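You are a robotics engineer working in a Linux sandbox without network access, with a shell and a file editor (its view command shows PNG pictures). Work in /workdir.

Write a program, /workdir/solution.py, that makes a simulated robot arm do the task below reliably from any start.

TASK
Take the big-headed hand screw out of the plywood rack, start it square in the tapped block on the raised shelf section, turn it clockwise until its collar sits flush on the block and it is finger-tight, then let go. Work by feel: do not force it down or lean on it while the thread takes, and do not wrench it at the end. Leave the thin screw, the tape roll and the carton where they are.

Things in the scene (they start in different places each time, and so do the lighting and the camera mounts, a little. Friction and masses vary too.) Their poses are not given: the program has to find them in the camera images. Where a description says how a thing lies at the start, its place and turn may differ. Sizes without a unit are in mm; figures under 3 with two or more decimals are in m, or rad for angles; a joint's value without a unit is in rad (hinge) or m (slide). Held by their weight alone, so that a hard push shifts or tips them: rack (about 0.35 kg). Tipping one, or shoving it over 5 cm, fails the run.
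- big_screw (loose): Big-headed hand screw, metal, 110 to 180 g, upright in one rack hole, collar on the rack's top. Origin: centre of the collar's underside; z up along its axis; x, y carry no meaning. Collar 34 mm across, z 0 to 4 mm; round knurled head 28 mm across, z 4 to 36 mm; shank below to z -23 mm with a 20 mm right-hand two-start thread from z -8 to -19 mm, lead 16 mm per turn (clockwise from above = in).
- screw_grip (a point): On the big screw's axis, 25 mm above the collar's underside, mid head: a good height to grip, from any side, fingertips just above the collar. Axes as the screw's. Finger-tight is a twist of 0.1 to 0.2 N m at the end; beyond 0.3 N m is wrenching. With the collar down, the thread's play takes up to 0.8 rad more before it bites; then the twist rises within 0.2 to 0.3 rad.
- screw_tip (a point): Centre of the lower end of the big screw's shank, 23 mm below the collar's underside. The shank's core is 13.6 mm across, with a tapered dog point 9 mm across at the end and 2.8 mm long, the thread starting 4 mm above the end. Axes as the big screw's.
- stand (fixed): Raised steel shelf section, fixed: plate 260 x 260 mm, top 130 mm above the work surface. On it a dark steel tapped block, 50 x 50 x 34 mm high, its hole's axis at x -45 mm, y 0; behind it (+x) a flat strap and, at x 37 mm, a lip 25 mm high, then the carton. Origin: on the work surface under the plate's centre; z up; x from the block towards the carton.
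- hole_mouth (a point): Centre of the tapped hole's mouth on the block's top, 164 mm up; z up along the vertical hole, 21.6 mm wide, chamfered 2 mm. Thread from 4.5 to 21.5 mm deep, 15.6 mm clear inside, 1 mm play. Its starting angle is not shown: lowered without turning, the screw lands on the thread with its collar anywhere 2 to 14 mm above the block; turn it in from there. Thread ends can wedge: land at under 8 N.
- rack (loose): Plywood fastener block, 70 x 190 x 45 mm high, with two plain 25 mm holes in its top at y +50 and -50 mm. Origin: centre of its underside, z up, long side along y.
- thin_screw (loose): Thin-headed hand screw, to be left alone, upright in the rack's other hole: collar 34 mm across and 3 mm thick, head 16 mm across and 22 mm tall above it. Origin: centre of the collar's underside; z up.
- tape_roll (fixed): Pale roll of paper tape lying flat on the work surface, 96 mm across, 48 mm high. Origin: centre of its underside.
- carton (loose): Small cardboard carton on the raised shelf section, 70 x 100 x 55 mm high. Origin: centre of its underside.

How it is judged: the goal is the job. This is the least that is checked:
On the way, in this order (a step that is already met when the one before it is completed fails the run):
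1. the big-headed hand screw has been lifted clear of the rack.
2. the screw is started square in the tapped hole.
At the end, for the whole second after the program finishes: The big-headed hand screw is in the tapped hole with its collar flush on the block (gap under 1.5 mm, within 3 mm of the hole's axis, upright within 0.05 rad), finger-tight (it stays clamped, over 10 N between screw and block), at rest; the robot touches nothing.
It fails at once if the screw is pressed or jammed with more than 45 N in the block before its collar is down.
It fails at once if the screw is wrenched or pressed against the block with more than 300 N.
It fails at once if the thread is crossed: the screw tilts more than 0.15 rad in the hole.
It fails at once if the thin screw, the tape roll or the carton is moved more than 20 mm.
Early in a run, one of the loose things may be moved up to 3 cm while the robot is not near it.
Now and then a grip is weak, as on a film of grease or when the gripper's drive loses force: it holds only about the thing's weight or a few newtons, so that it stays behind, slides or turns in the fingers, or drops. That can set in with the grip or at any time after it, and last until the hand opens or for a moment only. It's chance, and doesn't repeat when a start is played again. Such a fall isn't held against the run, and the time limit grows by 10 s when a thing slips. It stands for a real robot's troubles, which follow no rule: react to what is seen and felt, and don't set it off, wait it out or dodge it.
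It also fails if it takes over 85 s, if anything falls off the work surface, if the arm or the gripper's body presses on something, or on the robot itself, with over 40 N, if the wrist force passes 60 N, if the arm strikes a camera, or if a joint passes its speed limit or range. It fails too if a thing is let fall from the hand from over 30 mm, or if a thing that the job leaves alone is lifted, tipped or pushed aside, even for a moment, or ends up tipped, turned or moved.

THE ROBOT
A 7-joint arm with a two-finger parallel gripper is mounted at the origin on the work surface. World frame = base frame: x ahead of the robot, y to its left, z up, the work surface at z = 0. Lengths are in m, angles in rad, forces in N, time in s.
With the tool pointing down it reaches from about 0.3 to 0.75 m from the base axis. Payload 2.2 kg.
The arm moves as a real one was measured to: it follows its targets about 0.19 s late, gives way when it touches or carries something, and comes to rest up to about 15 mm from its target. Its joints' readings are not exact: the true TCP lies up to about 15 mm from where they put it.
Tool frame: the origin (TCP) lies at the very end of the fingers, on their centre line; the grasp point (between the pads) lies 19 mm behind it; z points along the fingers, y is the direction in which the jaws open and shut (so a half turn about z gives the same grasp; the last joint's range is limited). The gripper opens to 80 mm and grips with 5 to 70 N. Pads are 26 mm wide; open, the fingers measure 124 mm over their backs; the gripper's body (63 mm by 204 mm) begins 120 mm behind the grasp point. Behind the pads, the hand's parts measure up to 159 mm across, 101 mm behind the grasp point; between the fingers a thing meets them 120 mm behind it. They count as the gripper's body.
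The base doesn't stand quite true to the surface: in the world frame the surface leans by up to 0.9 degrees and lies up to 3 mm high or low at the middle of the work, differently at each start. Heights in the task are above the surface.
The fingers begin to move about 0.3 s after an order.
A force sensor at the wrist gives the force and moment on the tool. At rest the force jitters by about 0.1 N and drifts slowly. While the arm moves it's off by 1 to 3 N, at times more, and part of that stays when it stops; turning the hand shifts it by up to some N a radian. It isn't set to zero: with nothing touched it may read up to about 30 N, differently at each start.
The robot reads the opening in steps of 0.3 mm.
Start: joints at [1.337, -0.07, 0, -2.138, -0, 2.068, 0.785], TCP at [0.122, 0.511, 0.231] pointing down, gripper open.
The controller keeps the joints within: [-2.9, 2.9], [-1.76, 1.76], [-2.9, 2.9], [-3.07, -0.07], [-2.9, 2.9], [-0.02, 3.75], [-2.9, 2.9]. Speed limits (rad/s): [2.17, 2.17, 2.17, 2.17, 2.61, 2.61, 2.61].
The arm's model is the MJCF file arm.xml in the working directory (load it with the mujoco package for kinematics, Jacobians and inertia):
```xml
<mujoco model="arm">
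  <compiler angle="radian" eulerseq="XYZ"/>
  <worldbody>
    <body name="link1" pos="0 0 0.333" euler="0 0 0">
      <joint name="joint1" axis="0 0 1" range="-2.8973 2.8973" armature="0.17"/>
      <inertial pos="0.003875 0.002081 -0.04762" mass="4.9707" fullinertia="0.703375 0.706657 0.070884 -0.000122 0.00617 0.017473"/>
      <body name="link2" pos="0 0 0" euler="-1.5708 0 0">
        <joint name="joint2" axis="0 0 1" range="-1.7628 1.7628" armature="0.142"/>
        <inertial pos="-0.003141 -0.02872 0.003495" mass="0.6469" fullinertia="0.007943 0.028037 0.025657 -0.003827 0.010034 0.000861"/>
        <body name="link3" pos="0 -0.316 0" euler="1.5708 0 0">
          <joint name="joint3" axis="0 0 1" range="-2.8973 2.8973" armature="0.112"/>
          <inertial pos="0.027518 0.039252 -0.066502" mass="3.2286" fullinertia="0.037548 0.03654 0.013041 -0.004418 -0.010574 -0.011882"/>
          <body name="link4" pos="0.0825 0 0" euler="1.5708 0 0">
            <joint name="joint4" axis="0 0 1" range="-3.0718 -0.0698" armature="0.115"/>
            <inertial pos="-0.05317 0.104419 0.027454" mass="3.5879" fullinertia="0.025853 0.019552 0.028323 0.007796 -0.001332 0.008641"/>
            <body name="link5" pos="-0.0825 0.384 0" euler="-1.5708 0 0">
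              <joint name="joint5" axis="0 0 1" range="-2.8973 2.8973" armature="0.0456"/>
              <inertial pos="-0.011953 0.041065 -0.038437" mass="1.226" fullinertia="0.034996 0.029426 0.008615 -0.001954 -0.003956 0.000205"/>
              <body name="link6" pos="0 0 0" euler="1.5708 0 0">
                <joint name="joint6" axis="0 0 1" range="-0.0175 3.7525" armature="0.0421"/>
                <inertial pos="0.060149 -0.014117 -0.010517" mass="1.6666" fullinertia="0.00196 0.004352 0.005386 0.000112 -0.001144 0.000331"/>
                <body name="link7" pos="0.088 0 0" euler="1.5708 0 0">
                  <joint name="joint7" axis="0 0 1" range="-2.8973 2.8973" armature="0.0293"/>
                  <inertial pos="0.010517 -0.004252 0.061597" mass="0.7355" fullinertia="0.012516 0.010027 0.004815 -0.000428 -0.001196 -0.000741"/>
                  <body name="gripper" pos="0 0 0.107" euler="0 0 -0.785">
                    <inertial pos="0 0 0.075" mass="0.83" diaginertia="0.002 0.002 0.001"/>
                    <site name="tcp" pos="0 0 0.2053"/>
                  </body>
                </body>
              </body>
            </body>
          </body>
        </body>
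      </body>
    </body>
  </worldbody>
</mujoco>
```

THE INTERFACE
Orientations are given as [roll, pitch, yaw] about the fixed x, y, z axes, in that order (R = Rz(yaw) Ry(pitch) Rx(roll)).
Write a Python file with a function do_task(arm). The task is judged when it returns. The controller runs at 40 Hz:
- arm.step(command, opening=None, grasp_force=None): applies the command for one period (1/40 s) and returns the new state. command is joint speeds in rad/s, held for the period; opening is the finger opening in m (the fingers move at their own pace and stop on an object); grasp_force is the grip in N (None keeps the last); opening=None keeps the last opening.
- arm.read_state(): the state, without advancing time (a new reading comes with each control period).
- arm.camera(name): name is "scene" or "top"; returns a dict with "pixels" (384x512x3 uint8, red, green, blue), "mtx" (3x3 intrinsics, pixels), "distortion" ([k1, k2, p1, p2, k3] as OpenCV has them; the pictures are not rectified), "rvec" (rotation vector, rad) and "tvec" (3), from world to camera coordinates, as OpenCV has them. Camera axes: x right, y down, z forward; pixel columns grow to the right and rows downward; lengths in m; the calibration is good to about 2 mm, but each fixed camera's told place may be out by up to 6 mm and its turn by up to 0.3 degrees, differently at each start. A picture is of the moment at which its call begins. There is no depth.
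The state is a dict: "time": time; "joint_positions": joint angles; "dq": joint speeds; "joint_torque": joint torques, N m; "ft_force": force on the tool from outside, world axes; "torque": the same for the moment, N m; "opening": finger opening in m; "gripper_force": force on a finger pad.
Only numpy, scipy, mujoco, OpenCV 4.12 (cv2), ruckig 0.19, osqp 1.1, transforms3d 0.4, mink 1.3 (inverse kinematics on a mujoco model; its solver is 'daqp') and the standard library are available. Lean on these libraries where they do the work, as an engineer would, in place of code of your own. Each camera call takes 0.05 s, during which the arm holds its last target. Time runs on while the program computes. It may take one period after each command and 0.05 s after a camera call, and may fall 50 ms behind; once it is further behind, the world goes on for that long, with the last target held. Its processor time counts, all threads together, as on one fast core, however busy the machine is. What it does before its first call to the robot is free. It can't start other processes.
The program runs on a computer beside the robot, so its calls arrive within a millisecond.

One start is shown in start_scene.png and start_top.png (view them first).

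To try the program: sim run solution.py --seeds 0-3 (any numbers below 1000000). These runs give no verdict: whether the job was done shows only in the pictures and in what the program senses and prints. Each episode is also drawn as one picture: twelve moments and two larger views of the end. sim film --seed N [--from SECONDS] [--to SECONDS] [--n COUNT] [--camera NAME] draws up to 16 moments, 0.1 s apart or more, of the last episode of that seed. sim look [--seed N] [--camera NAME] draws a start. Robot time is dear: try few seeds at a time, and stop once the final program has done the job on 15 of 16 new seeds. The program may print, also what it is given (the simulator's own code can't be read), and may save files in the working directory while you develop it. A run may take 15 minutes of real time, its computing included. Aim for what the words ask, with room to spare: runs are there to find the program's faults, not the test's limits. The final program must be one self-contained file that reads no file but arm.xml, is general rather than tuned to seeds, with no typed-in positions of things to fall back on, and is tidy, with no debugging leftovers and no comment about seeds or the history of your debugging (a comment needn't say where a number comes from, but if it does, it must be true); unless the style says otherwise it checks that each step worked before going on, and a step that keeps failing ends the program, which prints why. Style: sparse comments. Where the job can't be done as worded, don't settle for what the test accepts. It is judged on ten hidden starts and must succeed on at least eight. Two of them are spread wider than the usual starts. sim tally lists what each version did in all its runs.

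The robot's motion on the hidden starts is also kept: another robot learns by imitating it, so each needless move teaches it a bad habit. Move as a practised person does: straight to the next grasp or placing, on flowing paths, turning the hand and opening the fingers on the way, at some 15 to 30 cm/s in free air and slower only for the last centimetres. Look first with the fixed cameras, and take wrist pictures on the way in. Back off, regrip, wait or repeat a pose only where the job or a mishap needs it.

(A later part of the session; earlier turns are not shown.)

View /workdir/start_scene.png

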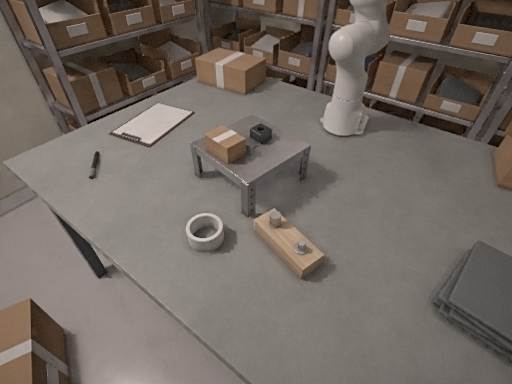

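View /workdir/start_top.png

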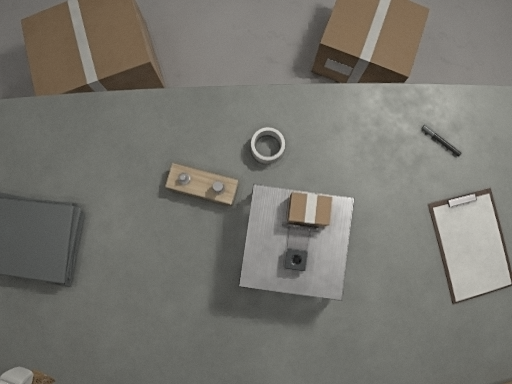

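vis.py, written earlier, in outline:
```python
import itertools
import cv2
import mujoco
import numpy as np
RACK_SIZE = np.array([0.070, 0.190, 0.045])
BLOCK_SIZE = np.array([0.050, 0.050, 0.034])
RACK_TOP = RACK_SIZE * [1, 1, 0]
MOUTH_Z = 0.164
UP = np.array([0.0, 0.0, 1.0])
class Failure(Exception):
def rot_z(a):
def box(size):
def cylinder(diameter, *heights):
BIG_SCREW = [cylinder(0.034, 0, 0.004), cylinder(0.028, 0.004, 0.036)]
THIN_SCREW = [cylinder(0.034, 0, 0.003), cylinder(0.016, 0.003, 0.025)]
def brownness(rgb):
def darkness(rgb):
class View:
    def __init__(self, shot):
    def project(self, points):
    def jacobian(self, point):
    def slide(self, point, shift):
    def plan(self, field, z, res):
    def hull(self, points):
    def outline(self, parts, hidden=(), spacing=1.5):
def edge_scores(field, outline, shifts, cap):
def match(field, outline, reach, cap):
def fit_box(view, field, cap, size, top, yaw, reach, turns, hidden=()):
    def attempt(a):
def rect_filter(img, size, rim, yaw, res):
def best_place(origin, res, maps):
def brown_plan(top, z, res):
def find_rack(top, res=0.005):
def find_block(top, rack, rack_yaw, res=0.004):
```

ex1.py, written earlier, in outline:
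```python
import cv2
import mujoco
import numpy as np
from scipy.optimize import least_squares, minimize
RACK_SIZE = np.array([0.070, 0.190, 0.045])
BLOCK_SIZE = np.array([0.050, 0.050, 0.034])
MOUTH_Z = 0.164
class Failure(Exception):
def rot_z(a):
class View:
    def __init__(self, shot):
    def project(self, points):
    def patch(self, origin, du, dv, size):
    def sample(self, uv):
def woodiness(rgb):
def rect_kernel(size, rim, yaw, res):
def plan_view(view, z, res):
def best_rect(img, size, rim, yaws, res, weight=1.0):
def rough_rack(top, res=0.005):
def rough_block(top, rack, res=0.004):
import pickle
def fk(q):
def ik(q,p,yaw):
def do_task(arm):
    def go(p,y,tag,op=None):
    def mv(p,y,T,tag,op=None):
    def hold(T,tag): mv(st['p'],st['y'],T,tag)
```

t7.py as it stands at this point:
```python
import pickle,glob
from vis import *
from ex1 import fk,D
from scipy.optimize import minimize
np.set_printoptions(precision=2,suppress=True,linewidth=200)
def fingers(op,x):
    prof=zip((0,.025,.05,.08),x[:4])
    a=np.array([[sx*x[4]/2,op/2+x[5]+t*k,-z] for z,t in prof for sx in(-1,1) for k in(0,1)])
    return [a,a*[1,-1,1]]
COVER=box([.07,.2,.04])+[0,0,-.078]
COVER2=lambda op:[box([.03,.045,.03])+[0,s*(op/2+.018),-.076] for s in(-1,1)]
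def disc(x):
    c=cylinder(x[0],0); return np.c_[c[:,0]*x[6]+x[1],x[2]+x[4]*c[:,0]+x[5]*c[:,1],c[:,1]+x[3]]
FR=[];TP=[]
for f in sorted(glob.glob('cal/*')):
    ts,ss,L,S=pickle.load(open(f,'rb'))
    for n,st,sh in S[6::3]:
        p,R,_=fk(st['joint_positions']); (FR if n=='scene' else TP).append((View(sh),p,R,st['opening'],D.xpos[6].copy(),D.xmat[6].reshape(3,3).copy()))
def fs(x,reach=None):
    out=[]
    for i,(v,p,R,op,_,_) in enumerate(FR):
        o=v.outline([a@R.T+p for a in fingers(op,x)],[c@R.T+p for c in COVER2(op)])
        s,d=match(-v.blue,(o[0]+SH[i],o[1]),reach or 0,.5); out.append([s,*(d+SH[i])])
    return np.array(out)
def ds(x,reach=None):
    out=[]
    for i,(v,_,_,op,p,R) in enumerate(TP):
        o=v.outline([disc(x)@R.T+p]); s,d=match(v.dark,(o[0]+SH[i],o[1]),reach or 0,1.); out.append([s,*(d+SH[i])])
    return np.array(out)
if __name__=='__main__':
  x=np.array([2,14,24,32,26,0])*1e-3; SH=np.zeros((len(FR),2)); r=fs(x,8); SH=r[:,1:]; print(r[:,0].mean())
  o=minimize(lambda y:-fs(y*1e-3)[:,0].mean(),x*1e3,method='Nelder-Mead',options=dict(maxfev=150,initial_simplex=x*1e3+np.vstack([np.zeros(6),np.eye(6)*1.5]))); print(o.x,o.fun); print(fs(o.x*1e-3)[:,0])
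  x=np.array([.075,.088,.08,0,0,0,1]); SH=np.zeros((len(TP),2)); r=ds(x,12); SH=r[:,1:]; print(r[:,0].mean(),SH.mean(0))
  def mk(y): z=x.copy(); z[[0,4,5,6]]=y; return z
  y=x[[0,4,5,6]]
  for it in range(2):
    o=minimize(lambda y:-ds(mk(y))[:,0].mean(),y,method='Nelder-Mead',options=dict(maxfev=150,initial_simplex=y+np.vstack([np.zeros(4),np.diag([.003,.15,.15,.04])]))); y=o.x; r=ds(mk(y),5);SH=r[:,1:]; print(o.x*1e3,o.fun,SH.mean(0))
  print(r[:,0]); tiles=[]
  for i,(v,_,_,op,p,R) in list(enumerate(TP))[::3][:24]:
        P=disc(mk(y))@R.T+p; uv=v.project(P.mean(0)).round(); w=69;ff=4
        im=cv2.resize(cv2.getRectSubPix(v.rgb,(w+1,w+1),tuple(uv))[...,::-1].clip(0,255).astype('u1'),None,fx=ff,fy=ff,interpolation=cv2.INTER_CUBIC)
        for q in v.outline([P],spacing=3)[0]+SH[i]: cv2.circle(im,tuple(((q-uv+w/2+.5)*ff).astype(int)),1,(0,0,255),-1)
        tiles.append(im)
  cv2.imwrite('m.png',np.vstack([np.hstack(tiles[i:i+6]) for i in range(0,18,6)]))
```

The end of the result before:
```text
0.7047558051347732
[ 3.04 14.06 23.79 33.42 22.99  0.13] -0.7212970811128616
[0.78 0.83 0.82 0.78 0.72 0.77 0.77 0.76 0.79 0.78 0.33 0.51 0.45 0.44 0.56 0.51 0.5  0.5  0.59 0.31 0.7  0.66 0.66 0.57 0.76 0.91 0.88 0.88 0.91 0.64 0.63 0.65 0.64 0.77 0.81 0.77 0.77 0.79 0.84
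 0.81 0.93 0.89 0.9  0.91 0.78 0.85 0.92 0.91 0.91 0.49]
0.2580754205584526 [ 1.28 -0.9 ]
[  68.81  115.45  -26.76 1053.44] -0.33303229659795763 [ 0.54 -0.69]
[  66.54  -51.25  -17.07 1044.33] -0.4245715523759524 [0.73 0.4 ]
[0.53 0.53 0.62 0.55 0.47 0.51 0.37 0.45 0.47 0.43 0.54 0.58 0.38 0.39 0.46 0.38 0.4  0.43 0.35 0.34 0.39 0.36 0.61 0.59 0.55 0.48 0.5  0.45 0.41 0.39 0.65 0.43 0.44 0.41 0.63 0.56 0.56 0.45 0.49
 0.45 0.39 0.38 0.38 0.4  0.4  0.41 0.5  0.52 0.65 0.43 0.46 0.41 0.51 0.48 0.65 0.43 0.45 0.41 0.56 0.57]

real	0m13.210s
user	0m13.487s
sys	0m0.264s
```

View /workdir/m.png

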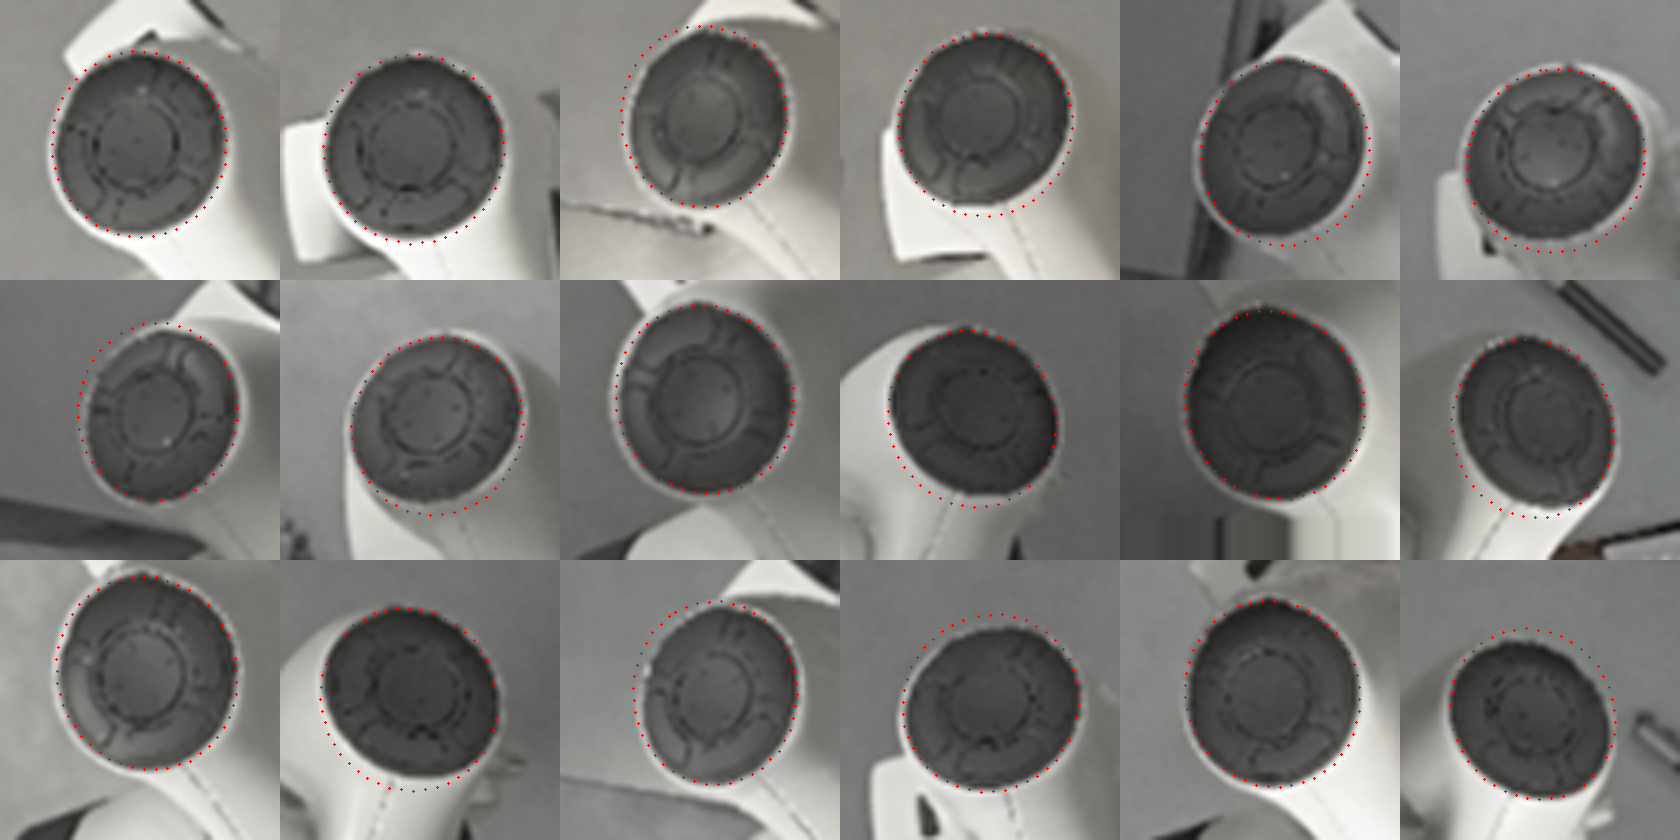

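```bash
cd /workdir; python - <<'E'
s=open('t7.py').read()
a=s.index("  x=np.array([2,14"); b=s.index("  x=np.array([.075")
s=s[:a]+s[b:]
s=s.replace("  y=x[[0,4,5,6]]\n","  y=max(([.067,a,b,c] for a in(-.45,-.25,.25,.45) for b in (0,) for c in (.88,.95,1.02)),key=lambda y:ds(mk(y),4)[:,0].mean()); y=np.array(y); print(y); SH=ds(mk(y),5)[:,1:]\n")
open('t7.py','w').write(s)
E
python t7.py
```

View /workdir/m.png

```text
0.2580754205584526 [ 1.28 -0.9 ]
[ 0.07 -0.25  0.    1.02]
[  66.54 -252.35  -20.57 1011.04] -0.7022289256254832 [ 0.82 -0.11]
[  66.57 -250.68  -18.89 1010.16] -0.7023003816604614 [ 0.82 -0.1 ]
[0.7  0.7  0.71 0.71 0.77 0.78 0.63 0.71 0.71 0.72 0.73 0.75 0.68 0.66 0.68 0.67 0.68 0.68 0.61 0.63 0.65 0.65 0.72 0.73 0.63 0.74 0.75 0.73 0.66 0.66 0.68 0.7  0.7  0.7  0.73 0.74 0.66 0.73 0.74
 0.73 0.7  0.7  0.64 0.7  0.67 0.72 0.75 0.75 0.73 0.75 0.75 0.75 0.76 0.75 0.7  0.66 0.68 0.69 0.69 0.67]
```

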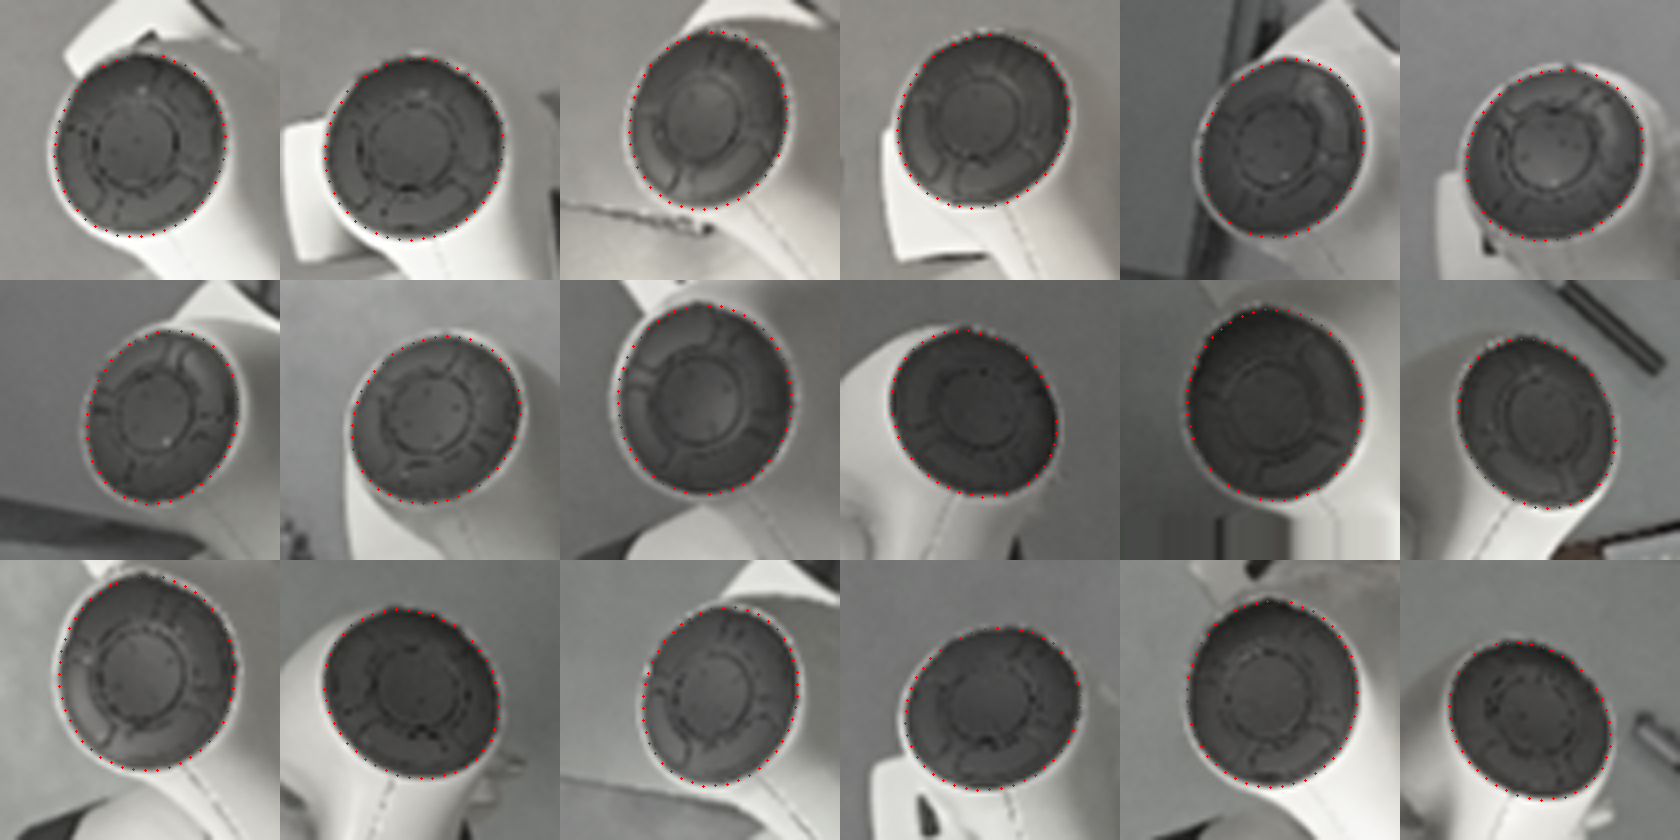

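```bash
cd /workdir; cat > t8.py <<'E'
import pickle,glob,os
from vis import *
from ex1 import fk,D,M
from t7 import fingers,disc,COVER2
np.set_printoptions(precision=2,suppress=True,linewidth=220)
FX=np.array([3,14,23.8,33.4,23.3,0.1])*1e-3; DX=np.array([.0666,.088,.08,0,-.25,0,1.01])
def skew(v): return np.array([[0,-v[2],v[1]],[v[2],0,-v[0]],[-v[1],v[0],0]])
N=26
def camH(v,n,P):
    H=np.zeros((3,N)); o=7 if n=='top' else 13; H[:,o:o+3]=np.eye(3); H[:,o+3:o+6]=-skew(P-v.eye); return H
def objH(P,o):
    H=np.zeros((3,N)); H[:2,o:o+2]=np.eye(2); H[2,19]=1; d=P-[.55,0,0]; H[2,20:22]=d[:2]; H[:2,20:22]=-np.eye(2)*P[2]; return H
def pj(P,body):
    J=np.zeros((3,7)); mujoco.mj_jac(M,D,J,None,P,body); return J
if not os.path.exists('meas.pkl'):
  runs=[]
  for f in sorted(glob.glob('cal/*')):
    ts,ss,L,S=pickle.load(open(f,'rb')); top,sc=View(ts),View(ss); ms=[]
    _,r,ry=find_rack(top); _,b,by=find_block(top,r,ry)
    for P,yaw,o,size,fld,cap in((r,ry,22,RACK_TOP,'red',.4),(b,by,24,BLOCK_SIZE,'dark',.5)):
        for v,n in((top,'top'),(sc,'scene')):
            s,d=match(getattr(v,fld),v.outline([box(size)@rot_z(yaw).T+P]),7,cap); J=v.jacobian(P)
            ms.append(dict(k='o',s=s,d=d,H=J@(camH(v,n,P)+objH(P,o)),G=np.zeros((2,6)),t=0))
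    tg={}
    for n,st,sh in S:
        v=View(sh); p,R,_=fk(st['joint_positions']); G=np.zeros((3,6))
        if n=='top':
            R6=D.xmat[6].reshape(3,3); pts=disc(DX)@R6.T+D.xpos[6]; P=pts.mean(0); o=v.outline([pts]); s,d=match(v.dark,o,12,1.); Jq=pj(P,6); G[:,:3]=R6
            if len(o[0])<85: continue
        else:
            op=st['opening']; o=v.outline([a@R.T+p for a in fingers(op,FX)],[c@R.T+p for c in COVER2(op)]); s,d=match(-v.blue,o,8,.5); P=p-.03*R[:,2]; Jq=pj(P,8); G[:,3]=R[:,2]
            if len(o[0])<40: continue
        G[:,4+(n=='top')]=Jq@st['dq']; H=camH(v,n,P); H[:,:7]=Jq; J=v.jacobian(P)
        ms.append(dict(k=n,s=s,d=d,H=J@H,G=J@G,t=st['time'],p=p))
    for nm,P,o,i in(('r',r,22,150),('b',b,24,-1)):
        p=fk(L[i]['joint_positions'])[0]; H=objH(P,o); H[:,:7]-=pj(p,8); tg[nm]=H
    runs.append((ms,tg))
  pickle.dump(runs,open('meas.pkl','wb'))
runs=pickle.load(open('meas.pkl','rb'))
sig=np.r_[[.006]*7,([.003]*3+[.003]*3)*2,.002,.009,.009,[.02]*4]
SG={'o':.35,'top':.3,'scene':.5}
use=lambda m:m['k']=='o' or m['s']>.42
A=[];y=[]
for i,(ms,_) in enumerate(runs):
    for m in filter(use,ms):
        a=np.zeros((2,N*len(runs)+6)); a[:,i*N:i*N+N]=m['H']; a[:,-6:]=m['G']; A.append(a/SG[m['k']]); y.append(m['d']/SG[m['k']])
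A=np.vstack(A);y=np.hstack(y);w=np.ones(len(y));Pi=np.diag(1/np.r_[np.tile(sig,len(runs)),[.05]*6]**2)
for it in range(6):
    C=np.linalg.inv(A.T@(A*w[:,None])+Pi); x=C@A.T@(w*y); w=1/(1+((A@x-y)/2)**2)
g=x[-6:]; print('global',g*1e3,np.sqrt(np.diag(C))[-6:]*1e3)
for i,(ms,tg) in enumerate(runs):
    xi=x[i*N:i*N+N]; Ci=C[i*N:i*N+N,i*N:i*N+N]; print(xi[:22]*1e3)
    for k in SG:
        e=np.array([m['d']-m['H']@xi-m['G']@g for m in ms if m['k']==k and use(m)]); print('   ',k,len(e),np.sqrt((e**2).mean(0)),np.median(abs(e),0),end='')
    print('\n    ',*[(H@xi*1e3,np.sqrt(np.diag(H@Ci@H.T))*1e3) for H in tg.values()])
    if i in(0,3):
        for m in ms: print('       ',m['k'],'%.1f %.2f'%(m['t'],m['s']),m['d'],m['d']-m['H']@xi-m['G']@g)
E
rm -f meas.pkl; python t8.py
```

```text
global [ 0.18 -7.65  4.32 -3.31 -2.32 -1.62] [0.67 1.33 0.6  1.05 0.74 0.33]
[  5.82   4.94   1.92 -10.94   4.07  -2.74  -0.    -3.06   3.68  -0.85   3.11   0.89  -0.82  -0.8   -0.95  -2.01   0.86  -2.53   1.15   0.49  -1.    -5.19]
    o 4 [0.05 0.06] [0.04 0.05]    top 11 [0.12 0.08] [0.11 0.05]    scene 18 [0.36 1.37] [0.17 0.25]
     (array([12.88, -9.52,  7.07]), array([2.  , 1.09, 2.2 ])) (array([  6.87, -15.02,  10.17]), array([1.79, 1.57, 2.04]))
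        o 0.0 0.91 [0. 0.] [-0.02  0.03]
        o 0.0 0.76 [-3.8  0.8] [-0.04  0.03]
        o 0.0 0.74 [ 0.1 -0.1] [ 0.03 -0.07]
        o 0.0 0.59 [-3.   0.4] [ 0.07 -0.08]
        scene 1.1 0.46 [-3.1  1.9] [-0.48  0.49]
        top 1.4 0.67 [ 0.4 -0.9] [ 0.07 -0.01]
        scene 1.6 0.78 [0.1 1.3] [ 0.41 -0.3 ]
        top 1.9 0.70 [-0.7  1. ] [ 0.15 -0.21]
        scene 2.1 0.91 [1.4 1.9] [ 0.38 -0.1 ]
        top 2.4 0.71 [-1.4  1.7] [-0.14 -0.04]
        scene 2.6 0.78 [1.2 2. ] [ 0.15 -0.06]
        top 2.9 0.71 [-1.3  1.8] [-0.05  0.06]
        scene 3.1 0.77 [1.1 2.3] [0.05 0.26]
        top 3.4 0.70 [-1.4  1.9] [-0.11 -0.03]
        scene 3.6 0.83 [1.  1.3] [-0.07  0.13]
        scene 4.1 0.82 [0.8 0.8] [-0.25 -0.05]
        scene 4.6 0.83 [0.8 1. ] [-0.24  0.15]
        scene 5.1 0.83 [0.9 0.7] [-0.14 -0.17]
        scene 5.6 0.82 [1.2 1.3] [ 0.2 -0.4]
        top 5.9 0.71 [-1.4  1.8] [-0.17  0.01]
        scene 6.1 0.77 [1.3 1.9] [ 0.22 -0.22]
        top 6.4 0.71 [-1.7  1.8] [0.01 0.11]
        scene 6.6 0.77 [1.6 2.6] [-0.09  0.23]
        top 6.9 0.74 [-3.3  1.9] [0.17 0.05]
        scene 7.1 0.76 [2.  1.7] [-0.22 -1.06]
        top 7.4 0.73 [-5.4  2.2] [0.08 0.06]
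        scene 7.6 0.61 [ 1.2 -2.5] [-1.2  -5.63]
        top 7.9 0.77 [-7.2  2.3] [ 0.09 -0.05]
        scene 8.1 0.72 [2.3 3.5] [0.12 0.14]
        top 8.4 0.78 [-7.9  2.4] [-0.18  0.08]
        scene 8.6 0.72 [2.1 3.6] [0.03 0.27]
        scene 9.1 0.65 [2.3 3.5] [0.14 0.34]
        scene 9.6 0.65 [2.3 3.5] [0.14 0.34]
[ 0.29  4.41  6.41 -8.28 -0.12 -7.7   0.    4.36  2.93 -0.23 -0.6  -2.16 -2.78 -2.38  2.6  -0.93 -2.78  0.98 -2.11 -1.36  0.54 -3.32]
    o 4 [0.12 0.08] [0.09 0.08]    top 13 [0.11 0.12] [0.07 0.08]    scene 18 [0.22 0.52] [0.11 0.42]
     (array([ 1.32, -2.63,  4.78]), array([1.93, 1.02, 2.35])) (array([-0.55, -6.29,  5.69]), array([1.83, 1.27, 1.86]))
[  6.11   0.11   1.5  -13.55   3.36  -7.07  -0.    -1.85  -1.66  -0.05  -1.18   0.42   0.99  -5.69  -1.45  -0.82   3.47   2.63   1.05  -0.69  -0.29   0.99]
    o 4 [0.19 0.07] [0.17 0.07]    top 13 [0.11 0.08] [0.05 0.05]    scene 11 [0.28 0.83] [0.14 0.68]
     (array([12.98,  0.42,  5.97]), array([1.89, 1.18, 2.32])) (array([ 8.33, -3.86,  6.11]), array([1.77, 1.45, 2.02]))
[  3.44  -1.41   2.93  -4.72   5.48 -10.04  -0.     2.9   -1.01  -1.76  -1.09   1.97  -0.44  -1.15   0.96  -0.1    0.32  -0.49   0.42  -4.22   8.67   2.91]
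    o 4 [0.07 0.28] [0.04 0.16]    top 12 [0.11 0.05] [0.09 0.03]    scene 13 [0.55 1.14] [0.26 0.35]
     (array([ 7.05,  0.67, -1.25]), array([2.02, 0.98, 2.47])) (array([ 2.34, -4.54, -3.78]), array([2.25, 1.45, 2.17]))
        o 0.0 0.72 [0. 0.] [0.   0.15]
        o 0.0 0.50 [1.3 1.7] [-0.07  0.16]
        o 0.0 0.68 [0. 0.] [0.   0.17]
        o 0.0 0.75 [0.6 2.3] [-0.12  0.48]
        scene 1.1 0.44 [ 0.5 -4.9] [ 0.32 -3.21]
        scene 1.6 0.65 [-0.2  0.4] [-1.71  2.12]
        top 1.9 0.60 [ 5.1 -1.4] [ 0.1  -0.03]
        scene 2.1 0.56 [ 2.7 -1.8] [-0.19 -0.24]
        top 2.4 0.63 [ 4.6 -0.4] [ 0.17 -0.13]
        scene 2.6 0.51 [ 3.5 -0.9] [0.26 0.43]
        top 2.9 0.63 [ 4.3 -0.2] [-0.07 -0.01]
        scene 3.1 0.55 [ 3.5 -1.1] [0.3  0.25]
        scene 3.6 0.53 [ 3.  -1.7] [ 0.03 -0.2 ]
        scene 4.1 0.49 [ 2.7 -2.3] [-0.08 -0.91]
        scene 4.6 0.47 [ 2.4 -1.5] [-0.37 -0.1 ]
        scene 5.1 0.46 [ 2.3 -2.1] [-0.46 -0.71]
        scene 5.6 0.50 [ 3.2 -0.7] [0.23 0.5 ]
        top 5.9 0.63 [ 4.2 -0.2] [-0.15 -0.03]
        scene 6.1 0.52 [ 3.7 -1.2] [0.45 0.09]
        top 6.4 0.65 [ 4.1 -0.3] [-0.02  0.02]
        scene 6.6 0.71 [ 3.3 -1.2] [ 0.1  -0.31]
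        top 6.9 0.69 [ 3.1 -0.8] [0.08 0.09]
        scene 7.1 0.59 [ 3.1 -0.8] [ 0.19 -0.35]
        top 7.4 0.72 [ 1.4 -1.3] [-0.2   0.02]
        scene 7.6 0.39 [ 2.2 -2.5] [-0.41 -2.43]
        top 7.9 0.72 [ 0.5 -1.6] [0.14 0.04]
        scene 8.1 0.32 [3.8 1.3] [1.53 1.27]
        top 8.4 0.74 [ 0.3 -1.7] [ 0.1  -0.06]
        scene 8.6 0.31 [3.2 0.1] [0.98 0.1 ]
        top 8.9 0.73 [ 0.3 -1.5] [-0.02 -0.03]
        scene 9.1 0.33 [ 3.  -0.2] [ 0.79 -0.19]
        top 9.4 0.73 [ 0.3 -1.4] [-0.05 -0.03]
        scene 9.6 0.32 [ 3.2 -0.6] [ 1.  -0.6]
        top 9.9 0.73 [ 0.3 -1.4] [-0.06 -0.03]
[-2.3   1.63  8.65 -7.84 -0.83 -8.29 -0.    3.89  0.04  2.52  0.93 -1.2  -1.23 -2.52  1.66 -1.43  3.93 -1.99 -1.97  0.09  0.41  8.73]
    o 4 [0.04 0.09] [0.02 0.09]    top 9 [0.25 0.1 ] [0.21 0.04]    scene 16 [0.37 0.9 ] [0.28 0.47]
     (array([ 0.15, -7.01,  3.47]), array([1.66, 1.45, 2.2 ])) (array([ 0.8 , -3.36,  7.66]), array([1.6 , 0.95, 2.01]))
[-2.12  4.14  7.37 -6.67  7.95 -3.32 -0.    2.11 -2.38  1.04  1.05  2.64 -1.28  0.91  1.05 -0.73  3.04 -1.04  1.12 -0.55  2.01 -7.65]
    o 4 [0.22 0.1 ] [0.13 0.09]    top 12 [0.3  0.15] [0.26 0.08]    scene 16 [0.33 0.8 ] [0.25 0.35]
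     (array([ 4.11, -5.82,  7.6 ]), array([1.7 , 1.68, 2.23])) (array([ 6.71, -0.31,  2.92]), array([1.73, 0.99, 1.89]))
[ 1.34  5.69  3.52 -6.74  2.8  -2.44  0.    3.47  0.32  1.12  2.09 -1.15 -1.57 -3.32 -0.17  2.43  1.4   4.78  0.71  1.26  2.39  6.2 ]
    o 4 [0.23 0.13] [0.18 0.12]    top 10 [0.15 0.09] [0.1  0.07]    scene 18 [0.28 0.93] [0.18 0.34]
     (array([-0.37, -8.26,  6.97]), array([1.56, 1.44, 2.17])) (array([-1.03, -5.5 , 10.27]), array([1.37, 0.87, 2.06]))
[ 1.4   4.59  3.65 -8.9   1.23 -1.72  0.   -0.36  0.89 -2.8   0.35  0.35 -3.77  0.78  1.81 -0.68 -3.14  2.8   2.04 -1.51  0.6   5.07]
    o 4 [0.16 0.13] [0.14 0.03]    top 12 [0.09 0.07] [0.05 0.05]    scene 18 [0.21 0.88] [0.09 0.56]
     (array([ 7.14, -2.42,  6.63]), array([1.61, 1.01, 2.38])) (array([ 6.11, -5.23,  4.7 ]), array([1.64, 1.25, 1.89]))
[ 3.5   5.35  2.6  -8.82  6.02 -2.25 -0.   -2.12  0.51 -3.18  0.58  1.71 -3.51 -2.39  0.68  2.82  3.42  3.49  2.55  1.55  1.17 -0.25]
    o 4 [0.25 0.11] [0.25 0.11]    top 7 [0.14 0.1 ] [0.1  0.03]    scene 18 [0.24 0.37] [0.13 0.22]
     (array([ 9.18, -8.77,  9.64]), array([1.57, 1.66, 2.25])) (array([ 9.73, -2.28,  8.91]), array([1.6 , 0.98, 1.96]))
[ 5.85  4.87  4.12 -7.73  5.67 -2.51 -0.   -2.54 -1.08  0.87 -1.17  0.16  1.08  0.09 -0.73 -0.46  0.28 -0.27  1.82  2.42 -1.55  7.83]
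    o 4 [0.17 0.18] [0.13 0.17]    top 12 [0.23 0.08] [0.14 0.05]    scene 17 [0.2  0.31] [0.1  0.15]
     (array([ 4.48, -7.6 ,  7.36]), array([1.57, 1.77, 2.36])) (array([ 8.8 , -3.41, 10.05]), array([1.6 , 1.07, 1.9 ]))
```

```bash
cd /workdir; cat > t9.py <<'E'
import pickle,glob
from vis import *
np.set_printoptions(precision=2,suppress=True,linewidth=220)
for f in sorted(glob.glob('cal/*')):
    ts,ss,L,S=pickle.load(open(f,'rb')); top,sc=View(ts),View(ss)
    F=np.array([np.r_[l['ft_force'],l['torque']] for l in L]); F-=F[:3].mean(0)
    print(f,'q7 %.1f'%L[150]['joint_positions'][6],F[140:152].mean(0),F[-110:-90].mean(0),F[-20:].mean(0),'sd',F[30:70].std(0)[:3],F[-90:].std(0))
    s,r,ry=find_rack(top); s0,r0,_=fit_box(sc,sc.red,.4,RACK_TOP,r,ry,7,[0]); o=[]
    for n,st,sh in S[:16]:
        if n=='scene':
            v=View(sh); s,r1,y1=fit_box(v,v.red,.4,RACK_TOP,r0,ry,14,np.arange(-3,4)*.05); o.append('%.2f:%.0f,%.2f'%(s/s0,np.linalg.norm(r1-r0)*1e3,y1-ry))
    print('    ',*o)
print([(round(l['time'],2),round(l['opening']*1e3,1)) for l in L[:30]])
E
python t9.py; sed -i 's/G=np.zeros((2,6))/G=np.zeros((2,6))/' t8.py; python - <<'E'
s=open('/workdir/t8.py').read()
s=s[:s.index("sig=np.r_")]+'''
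SG={'o':np.array([.3,.3]),'top':np.array([.25,.25]),'scene':np.array([.35,.8])}
use=lambda m:m['k']=='o' or m['s']>.45
for sq,sd in((.0015,.05),(.003,.05),(.003,.0005),(.006,.05)):
  sig=np.r_[[sq]*7,([.003]*3+[.002]*3)*2,.002,.006,.006,[.02]*4]
  A=[];y=[]
  for i,(ms,_) in enumerate(runs):
    for m in filter(use,ms):
        a=np.zeros((2,N*len(runs)+13)); a[:,i*N:i*N+N]=m['H']; a[:,-6:]=m['G']; a[:,-13:-6]=m['H'][:,:7]; A.append(a/SG[m['k']][:,None]); y.append(m['d']/SG[m['k']])
  A=np.vstack(A);y=np.hstack(y);w=np.ones(len(y));Pi=np.diag(1/np.r_[np.tile(sig,len(runs)),[.01]*7,.05,.05,sd,.05,1e-5,1e-5]**2)
  for it in range(6):
    C=np.linalg.inv(A.T@(A*w[:,None])+Pi); x=C@A.T@(w*y); w=1/(1+((A@x-y)/2)**2)
  ev=(w*(A@x-y)**2).sum()+x@Pi@x-np.linalg.slogdet(C)[1]-np.linalg.slogdet(Pi)[1]
  print(sq,sd,'nll %.0f'%ev,'global',x[-13:]*1e3,np.sqrt(np.diag(C))[-13:]*1e3); print(x[:-13].reshape(-1,N).std(0)*1e3)
'''
open('/workdir/t8b.py','w').write(s)
E
python t8b.py
```

```text
cal/0.488_0.155.pkl q7 -2.1 [ 0.03  0.57 -0.09  0.07 -0.3   0.42] [ 0.25  0.52  0.07  0.   -0.26  0.39] [ 0.06  0.61  0.2  -0.   -0.26  0.39] sd [1.61 0.99 1.43] [0.23 0.22 0.24 0.02 0.01 0.  ]
     1.01:0,0.00 0.74:0,0.00 0.82:0,0.00 0.91:0,0.00 0.91:0,0.00 0.91:0,0.00 0.90:0,0.00 0.86:0,0.00
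cal/0.547_0.215.pkl q7 -2.0 [-0.1   0.12  0.02  0.01  0.27 -0.2 ] [-0.17  0.25 -0.14 -0.04  0.31 -0.19] [-0.16  0.15 -0.17 -0.04  0.31 -0.19] sd [1.29 1.4  1.05] [0.2  0.28 0.2  0.02 0.01 0.  ]
     1.00:0,0.00 1.04:0,0.00 0.98:0,0.00 0.98:0,0.00 0.99:0,0.00 0.99:0,0.00 0.95:0,0.00 0.83:0,0.00
cal/0.552_0.161.pkl q7 -2.1 [-0.48  0.1   0.17 -0.05 -0.1   0.17] [-0.49  0.04  0.15 -0.07 -0.09  0.15] [-0.39  0.12  0.01 -0.08 -0.1   0.15] sd [1.57 1.62 1.54] [0.21 0.25 0.2  0.02 0.01 0.  ]
     1.00:0,0.00 0.98:0,0.00 0.93:0,0.00 0.93:0,0.00 0.95:0,0.00 0.96:0,0.00 0.92:1,0.00 0.87:1,0.00
cal/0.574_0.233.pkl q7 -2.0 [-0.2   0.1  -0.21 -0.01 -0.12  0.04] [-0.35 -0.09 -0.2  -0.05 -0.1   0.04] [-0.15  0.08 -0.28 -0.05 -0.09  0.03] sd [1.5  1.14 1.24] [0.21 0.19 0.2  0.02 0.01 0.  ]
     0.99:1,0.00 0.98:1,0.00 0.98:1,0.00 0.95:1,0.00 0.96:1,0.00 0.97:1,0.00 1.00:1,0.00 1.01:1,0.00
cal/0.579_-0.207.pkl q7 -2.7 [ 0.07  0.1   0.21 -0.54 -0.42  0.09] [-0.26 -0.1  -0.08 -0.38 -0.73  0.16] [-0.23  0.01  0.09 -0.37 -0.73  0.16] sd [1.43 1.46 1.05] [0.24 0.34 0.26 0.02 0.01 0.  ]
     1.01:0,0.00 1.00:1,0.00 1.01:0,0.00 1.00:0,0.00 1.01:1,0.00 1.02:1,0.00 0.99:1,0.00 0.95:1,0.00
cal/0.585_-0.275.pkl q7 -2.8 [ 0.61  0.43  0.2  -0.05 -0.49  0.04] [ 0.52  0.77  0.12  0.27 -0.58  0.04] [ 0.67  0.7   0.06  0.28 -0.57  0.04] sd [1.39 1.23 1.06] [0.2  0.23 0.2  0.01 0.01 0.  ]
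     1.05:1,0.00 1.04:1,0.00 1.05:2,0.00 1.03:1,0.00 1.05:1,0.00 1.04:2,0.00 1.02:2,0.00 1.08:2,0.00
cal/0.604_-0.200.pkl q7 -2.7 [-0.64 -0.54  0.07  0.32  0.07  0.21] [-0.48 -0.87  0.19  0.39  0.24  0.32] [-0.61 -0.64  0.2   0.39  0.23  0.32] sd [1.19 1.16 0.92] [0.31 0.37 0.33 0.03 0.01 0.  ]
     0.99:0,0.00 1.01:0,0.00 1.16:1,0.00 1.13:1,0.00 0.85:1,0.00 0.96:0,0.00 0.96:0,0.00 0.92:1,0.00
cal/0.639_0.174.pkl q7 -2.1 [-0.14 -0.09 -0.03 -0.    0.1  -1.18] [-0.14 -0.21 -0.09 -0.04  0.13 -1.34] [-0.03 -0.34 -0.02 -0.05  0.14 -1.34] sd [1.51 1.31 1.22] [0.23 0.22 0.25 0.02 0.01 0.01]
     1.00:0,0.00 1.00:0,0.00 1.16:0,0.00 0.90:0,0.00 1.01:0,0.00 0.98:0,0.00 0.99:0,0.00 0.95:0,0.00
cal/0.643_-0.243.pkl q7 -2.7 [ 0.61 -0.04  0.11 -0.15 -0.09  0.36] [ 0.32  0.26 -0.08 -0.08 -0.17  0.46] [ 0.49  0.28  0.05 -0.08 -0.18  0.45] sd [1.22 1.18 1.43] [0.19 0.21 0.19 0.01 0.01 0.01]
     0.99:0,0.00 1.00:0,0.00 0.99:0,0.00 1.00:0,0.00 1.00:0,0.00 0.98:1,0.00 0.95:1,0.00 0.97:1,0.00
cal/0.655_-0.280.pkl q7 -2.8 [-0.54 -0.35  0.16  0.07 -0.09  0.57] [-0.61 -0.42  0.02  0.17 -0.07  0.13] [-0.54 -0.5   0.03  0.18 -0.07  0.12] sd [1.62 1.42 1.32] [0.26 0.21 0.17 0.02 0.01 0.01]
     1.02:0,0.00 0.98:0,0.00 1.03:0,0.00 1.02:0,0.00 0.93:0,0.00 0.85:0,0.00 0.71:0,0.00 0.59:1,0.00
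[(0.19, 80.6), (0.22, 80.6), (0.24, 80.6), (0.27, 80.6), (0.29, 80.6), (0.32, 80.6), (0.34, 80.6), (0.37, 80.6), (0.44, 80.6), (0.47, 80.6), (0.49, 79.8), (0.52, 78.3), (0.54, 76.4), (0.57, 74.4), (0.59, 72.0), (0.62, 69.7), (0.69, 62.9), (0.72, 61.6), (0.74, 61.1), (0.77, 60.6), (0.79, 60.3), (0.82, 60.3), (0.84, 60.1), (0.87, 60.1), (0.94, 60.1), (0.97, 60.1), (0.99, 60.1), (1.02, 60.1), (1.04, 60.1), (1.07, 60.1)]
0.0015 0.05 nll 1032 global [ -1.93   5.98   3.83 -11.15  18.71  -4.31   0.    -1.3   -4.31   0.14  -6.02  -0.    -0.  ] [ 1.2   1.77  1.36  2.42  2.72  3.45 10.    0.91  1.36  0.79  1.16  0.01  0.01]
[0.78 0.48 0.51 0.45 0.54 0.46 0.   3.01 2.17 2.27 1.27 1.14 1.56 2.84 0.99 2.17 1.02 1.17 1.   2.28 1.72 4.41 3.82 3.1  3.9  3.08]
0.003 0.05 nll 1050 global [ -2.19   5.66   4.28 -11.1   18.33  -4.5    0.    -1.32  -4.32   0.27  -5.9   -0.    -0.  ] [ 1.49  1.98  1.62  2.58  2.86  3.56 10.    0.92  1.38  0.8   1.17  0.01  0.01]
[1.59 1.21 0.91 1.05 1.48 1.49 0.   2.99 2.11 2.1  1.23 1.08 1.16 2.57 1.16 2.1  1.06 1.16 0.98 2.06 1.6  4.27 3.78 3.21 3.86 3.15]
0.003 0.0005 nll 1042 global [ -2.22   5.6    4.09 -11.22  18.96  -4.37   0.    -1.28  -4.32   0.06  -5.9   -0.    -0.  ] [ 1.49  1.97  1.49  2.54  1.97  3.53 10.    0.91  1.38  0.42  1.17  0.01  0.01]
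[1.58 1.21 0.92 1.04 1.48 1.48 0.   2.99 2.1  2.1  1.22 1.08 1.15 2.56 1.16 2.1  1.06 1.16 0.99 2.06 1.6  4.28 3.79 3.21 3.86 3.15]
0.006 0.05 nll 1083 global [ -2.62   4.99   4.88 -11.08  17.49  -4.47   0.    -1.27  -4.35   0.45  -5.73  -0.    -0.  ] [ 2.23  2.55  2.32  3.03  3.26  3.88 10.    0.94  1.4   0.81  1.18  0.01  0.01]
[3.04 2.35 2.12 2.04 2.63 3.59 0.   2.87 2.02 1.84 1.22 1.01 0.94 2.23 1.32 2.11 1.1  1.14 0.95 1.72 1.46 4.16 3.76 3.26 3.81 3.21]
```

```bash
cd /workdir; cat > t10.py <<'E'
import pickle,glob
from vis import *
from ex1 import fk
np.set_printoptions(precision=2,suppress=True,linewidth=220)
for i,f in enumerate(sorted(glob.glob('cal/*'))):
    ts,ss,L,S=pickle.load(open(f,'rb'))
    T=np.array([l['torque'] for l in L]); q=np.array([l['joint_positions'] for l in L]); dq=np.array([l['dq'] for l in L]); R=np.array([fk(a)[1] for a in q]); yaw=np.unwrap(np.arctan2(R[:,1,0],R[:,0,0]))
    o=[]
    for nm,X in (('yaw',np.c_[np.cos(yaw),np.sin(yaw)]),('yaw2',np.c_[np.cos(yaw),np.sin(yaw),yaw]),('q7',np.c_[np.cos(q[:,6]),np.sin(q[:,6])]),('q7l',q[:,6:]),('q',q[:,[0,1,3,6]])):
        X=np.c_[X,np.ones(len(q))]; c=np.linalg.lstsq(X,T,rcond=None)[0]; o.append((nm,(X@c-T).std(0)*100))
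        if nm=='yaw': cc=c[:,2]
    print(*o,cc)
    if i in(0,7,9):
        for k in range(0,330,12): print('    ',q[k,[0,6]],yaw[k].round(2),T[k]-T[0],L[k]['joint_torque'][6].round(2))
E
python t10.py
```

```text
('yaw', array([4.83, 4.24, 1.57])) ('yaw2', array([4.82, 3.98, 1.57])) ('q7', array([7.19, 3.44, 2.41])) ('q7l', array([7.29, 6.28, 4.71])) ('q', array([5.27, 4.43, 1.86])) [-0.23 -0.13  0.  ]
     [1.34 0.79] 1.34 [0. 0. 0.] 0.0
     [1.31 0.69] 1.4 [ 0.12  0.06 -0.02] -0.55
     [1.13 0.18] 1.73 [0.11 0.1  0.1 ] -0.32
     [ 0.85 -0.29] 1.93 [-0.06 -0.1   0.11] -0.51
     [ 0.53 -0.87] 2.17 [-0.01 -0.09  0.2 ] -0.39
     [ 0.35 -1.34] 2.47 [-0.13 -0.34  0.23] -0.52
     [ 0.31 -1.9 ] 2.99 [ 0.01 -0.29  0.39] -0.2
     [ 0.31 -2.04] 3.14 [ 0.06 -0.31  0.42] -0.32
     [ 0.31 -2.05] 3.14 [ 0.06 -0.25  0.42] -0.41
     [ 0.31 -2.05] 3.14 [ 0.05 -0.3   0.41] -0.3
     [ 0.31 -2.05] 3.14 [ 0.07 -0.3   0.42] -0.45
     [ 0.31 -2.05] 3.14 [ 0.05 -0.29  0.42] -0.38
     [ 0.31 -2.05] 3.14 [ 0.07 -0.31  0.42] 0.31
     [ 0.31 -2.05] 3.14 [ 0.06 -0.29  0.42] 0.29
     [ 0.31 -2.05] 3.14 [ 0.07 -0.36  0.42] 0.37
     [ 0.32 -2.05] 3.14 [ 0.06 -0.3   0.42] 0.38
     [ 0.31 -2.09] 3.17 [ 0.21 -0.3   0.35] -0.72
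     [ 0.21 -2.45] 3.45 [ 0.19 -0.32  0.39] -0.54
     [ 0.   -2.74] 3.52 [ 0.27 -0.31  0.47] -0.33
     [-0.19 -2.75] 3.34 [ 0.09 -0.27  0.43] -0.34
     [-0.4  -2.75] 3.13 [ 0.13 -0.3   0.41] -0.2
     [-0.52 -2.75] 3.01 [-0.07 -0.26  0.4 ] -0.07
     [-0.56 -2.75] 2.97 [-0.   -0.26  0.39] 0.38
     [-0.56 -2.75] 2.97 [ 0.01 -0.25  0.39] 0.32
     [-0.56 -2.75] 2.97 [-0.01 -0.27  0.4 ] 0.49
     [-0.56 -2.75] 2.97 [-0.01 -0.25  0.39] 0.33
     [-0.56 -2.75] 2.97 [-0.01 -0.25  0.39] 0.35
     [-0.55 -2.75] 2.97 [-0.   -0.28  0.39] 0.35
('yaw', array([4.43, 3.32, 1.55])) ('yaw2', array([4.36, 3.31, 1.54])) ('q7', array([4.26, 3.47, 1.95])) ('q7l', array([4.56, 3.86, 3.28])) ('q', array([4.28, 3.68, 2.64])) [ 0.21 -0.06  0.  ]
('yaw', array([4.62, 3.47, 1.53])) ('yaw2', array([4.6 , 3.46, 1.52])) ('q7', array([4.81, 3.41, 1.84])) ('q7l', array([4.72, 4.14, 2.97])) ('q', array([4.47, 3.91, 2.58])) [-0.2   0.09  0.01]
('yaw', array([4.8 , 4.35, 1.56])) ('yaw2', array([4.8 , 4.25, 1.55])) ('q7', array([5.06, 3.69, 1.93])) ('q7l', array([4.97, 5.18, 2.02])) ('q', array([4.52, 3.88, 1.64])) [ 0.02 -0.08  0.01]
('yaw', array([5.37, 3.21, 1.34])) ('yaw2', array([5.35, 3.13, 1.34])) ('q7', array([ 9.66, 12.7 ,  3.12])) ('q7l', array([11.46, 12.78,  3.24])) ('q', array([5.51, 3.43, 1.37])) [-0.01 -0.1  -0.01]
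('yaw', array([5.5 , 3.42, 1.33])) ('yaw2', array([5.5 , 3.35, 1.33])) ('q7', array([15.84,  4.62,  1.37])) ('q7l', array([16.94,  4.49,  1.34])) ('q', array([6.  , 3.32, 1.33])) [-0.03 -0.02 -0.  ]
('yaw', array([5.36, 3.49, 1.39])) ('yaw2', array([5.34, 3.31, 1.38])) ('q7', array([6.7 , 7.27, 4.79])) ('q7l', array([6.55, 9.02, 4.97])) ('q', array([5.25, 3.49, 1.48])) [-0.03 -0.18 -0.03]
('yaw', array([4.66, 3.68, 1.68])) ('yaw2', array([4.66, 3.68, 1.67])) ('q7', array([4.53, 3.53, 4.14])) ('q7l', array([4.62, 4.06, 6.36])) ('q', array([4.47, 3.85, 3.3 ])) [0.32 0.8  0.01]
     [1.34 0.78] 1.34 [0. 0. 0.] 0.01
     [1.31 0.69] 1.4 [ 0.09  0.08 -0.06] -0.63
     [1.15 0.18] 1.75 [ 0.08  0.18 -0.13] -0.34
     [ 0.94 -0.29] 2.01 [ 0.04  0.04 -0.31] -0.57
     [ 0.7  -0.86] 2.34 [ 0.13  0.21 -0.52] -0.37
     [ 0.51 -1.34] 2.63 [-0.03  0.03 -0.78] -0.57
     [ 0.34 -1.9 ] 3.02 [ 0.05  0.05 -1.1 ] -0.26
     [ 0.28 -2.08] 3.14 [-0.04  0.06 -1.18] -0.36
     [ 0.27 -2.09] 3.14 [-0.05  0.14 -1.18] -0.36
     [ 0.27 -2.09] 3.14 [ 0.02  0.12 -1.18] -0.25
     [ 0.27 -2.09] 3.14 [-0.01  0.11 -1.19] -0.47
     [ 0.27 -2.09] 3.14 [-0.02  0.12 -1.18] -0.39
     [ 0.27 -2.09] 3.14 [ 0.    0.11 -1.19] -0.39
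     [ 0.27 -2.09] 3.14 [-0.02  0.11 -1.18] -0.48
     [ 0.27 -2.09] 3.14 [-0.03  0.07 -1.19] -0.4
     [ 0.27 -2.09] 3.14 [-0.05  0.12 -1.18] -0.34
     [ 0.27 -2.13] 3.18 [ 0.19 -0.04 -1.29] -0.75
     [ 0.2  -2.49] 3.47 [ 0.01  0.12 -1.46] -0.57
     [ 0.03 -2.74] 3.56 [ 0.1   0.13 -1.46] -0.36
     [-0.12 -2.75] 3.41 [-0.12  0.14 -1.39] -0.34
     [-0.2  -2.75] 3.33 [-0.09  0.19 -1.34] -0.4
     [-0.2  -2.75] 3.33 [-0.04  0.15 -1.33] -0.35
     [-0.2  -2.75] 3.33 [-0.05  0.15 -1.34] -0.19
     [-0.2  -2.75] 3.33 [-0.03  0.17 -1.34] 0.28
     [-0.2  -2.75] 3.33 [-0.05  0.12 -1.34] 0.16
     [-0.2  -2.75] 3.33 [-0.04  0.13 -1.34] 0.23
     [-0.2  -2.75] 3.33 [-0.06  0.14 -1.34] 0.19
     [-0.2  -2.75] 3.33 [-0.04  0.12 -1.34] 0.21
('yaw', array([5.44, 3.57, 1.33])) ('yaw2', array([5.42, 3.51, 1.33])) ('q7', array([6.92, 4.44, 4.57])) ('q7l', array([7.29, 4.33, 4.15])) ('q', array([5.38, 3.48, 1.45])) [-0.14 -0.2  -0.02]
('yaw', array([5.44, 3.54, 1.4 ])) ('yaw2', array([5.34, 3.52, 1.38])) ('q7', array([ 7.25,  3.91, 18.39])) ('q7l', array([ 7.37,  4.41, 21.65])) ('q', array([5.29, 3.55, 4.95])) [-0.8   0.42 -0.02]
     [1.34 0.79] 1.34 [0. 0. 0.] -0.05
     [1.32 0.69] 1.41 [0.13 0.03 0.02] -0.61
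     [1.18 0.19] 1.78 [0.14 0.09 0.33] -0.33
     [ 0.95 -0.29] 2.03 [ 0.04 -0.07  0.46] -0.52
     [ 0.63 -0.87] 2.27 [0.19 0.   0.59] -0.37
     [ 0.34 -1.35] 2.46 [ 0.03 -0.04  0.61] -0.6
     [ 0.06 -1.92] 2.75 [ 0.22 -0.04  0.65] -0.44
     [-0.13 -2.39] 3.04 [ 0.08 -0.1   0.55] -0.49
     [-0.29 -2.75] 3.23 [ 0.22 -0.02  0.55] -0.29
     [-0.38 -2.76] 3.16 [ 0.04 -0.11  0.55] -0.3
     [-0.4  -2.76] 3.14 [ 0.07 -0.08  0.57] -0.43
     [-0.4  -2.76] 3.14 [ 0.12 -0.1   0.56] -0.29
     [-0.4  -2.76] 3.14 [ 0.06 -0.07  0.57] -0.41
     [-0.4  -2.76] 3.14 [ 0.08 -0.09  0.56] -0.24
     [-0.4  -2.76] 3.14 [ 0.06 -0.12  0.56] -0.38
     [-0.4  -2.76] 3.14 [ 0.08 -0.08  0.57] -0.44
     [-0.39 -2.75] 3.14 [-0.13 -0.2   0.56] 0.35
     [-0.34 -2.75] 3.19 [-0.   -0.09  0.54] -0.11
     [-0.2  -2.75] 3.33 [-0.01 -0.1   0.47] -0.36
     [-0.05 -2.75] 3.48 [ 0.1  -0.1   0.37] -0.06
     [ 0.14 -2.75] 3.67 [ 0.11 -0.11  0.23] 0.06
     [ 0.26 -2.75] 3.79 [ 0.25 -0.06  0.14] 0.3
     [ 0.28 -2.75] 3.81 [ 0.18 -0.07  0.11] 0.12
     [ 0.28 -2.75] 3.81 [ 0.19 -0.03  0.13] 0.3
     [ 0.28 -2.75] 3.81 [ 0.16 -0.07  0.13] 0.28
     [ 0.28 -2.75] 3.81 [ 0.18 -0.06  0.12] 0.2
     [ 0.28 -2.75] 3.81 [ 0.19 -0.06  0.12] 0.18
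     [ 0.28 -2.75] 3.81 [ 0.18 -0.09  0.12] 0.18
```

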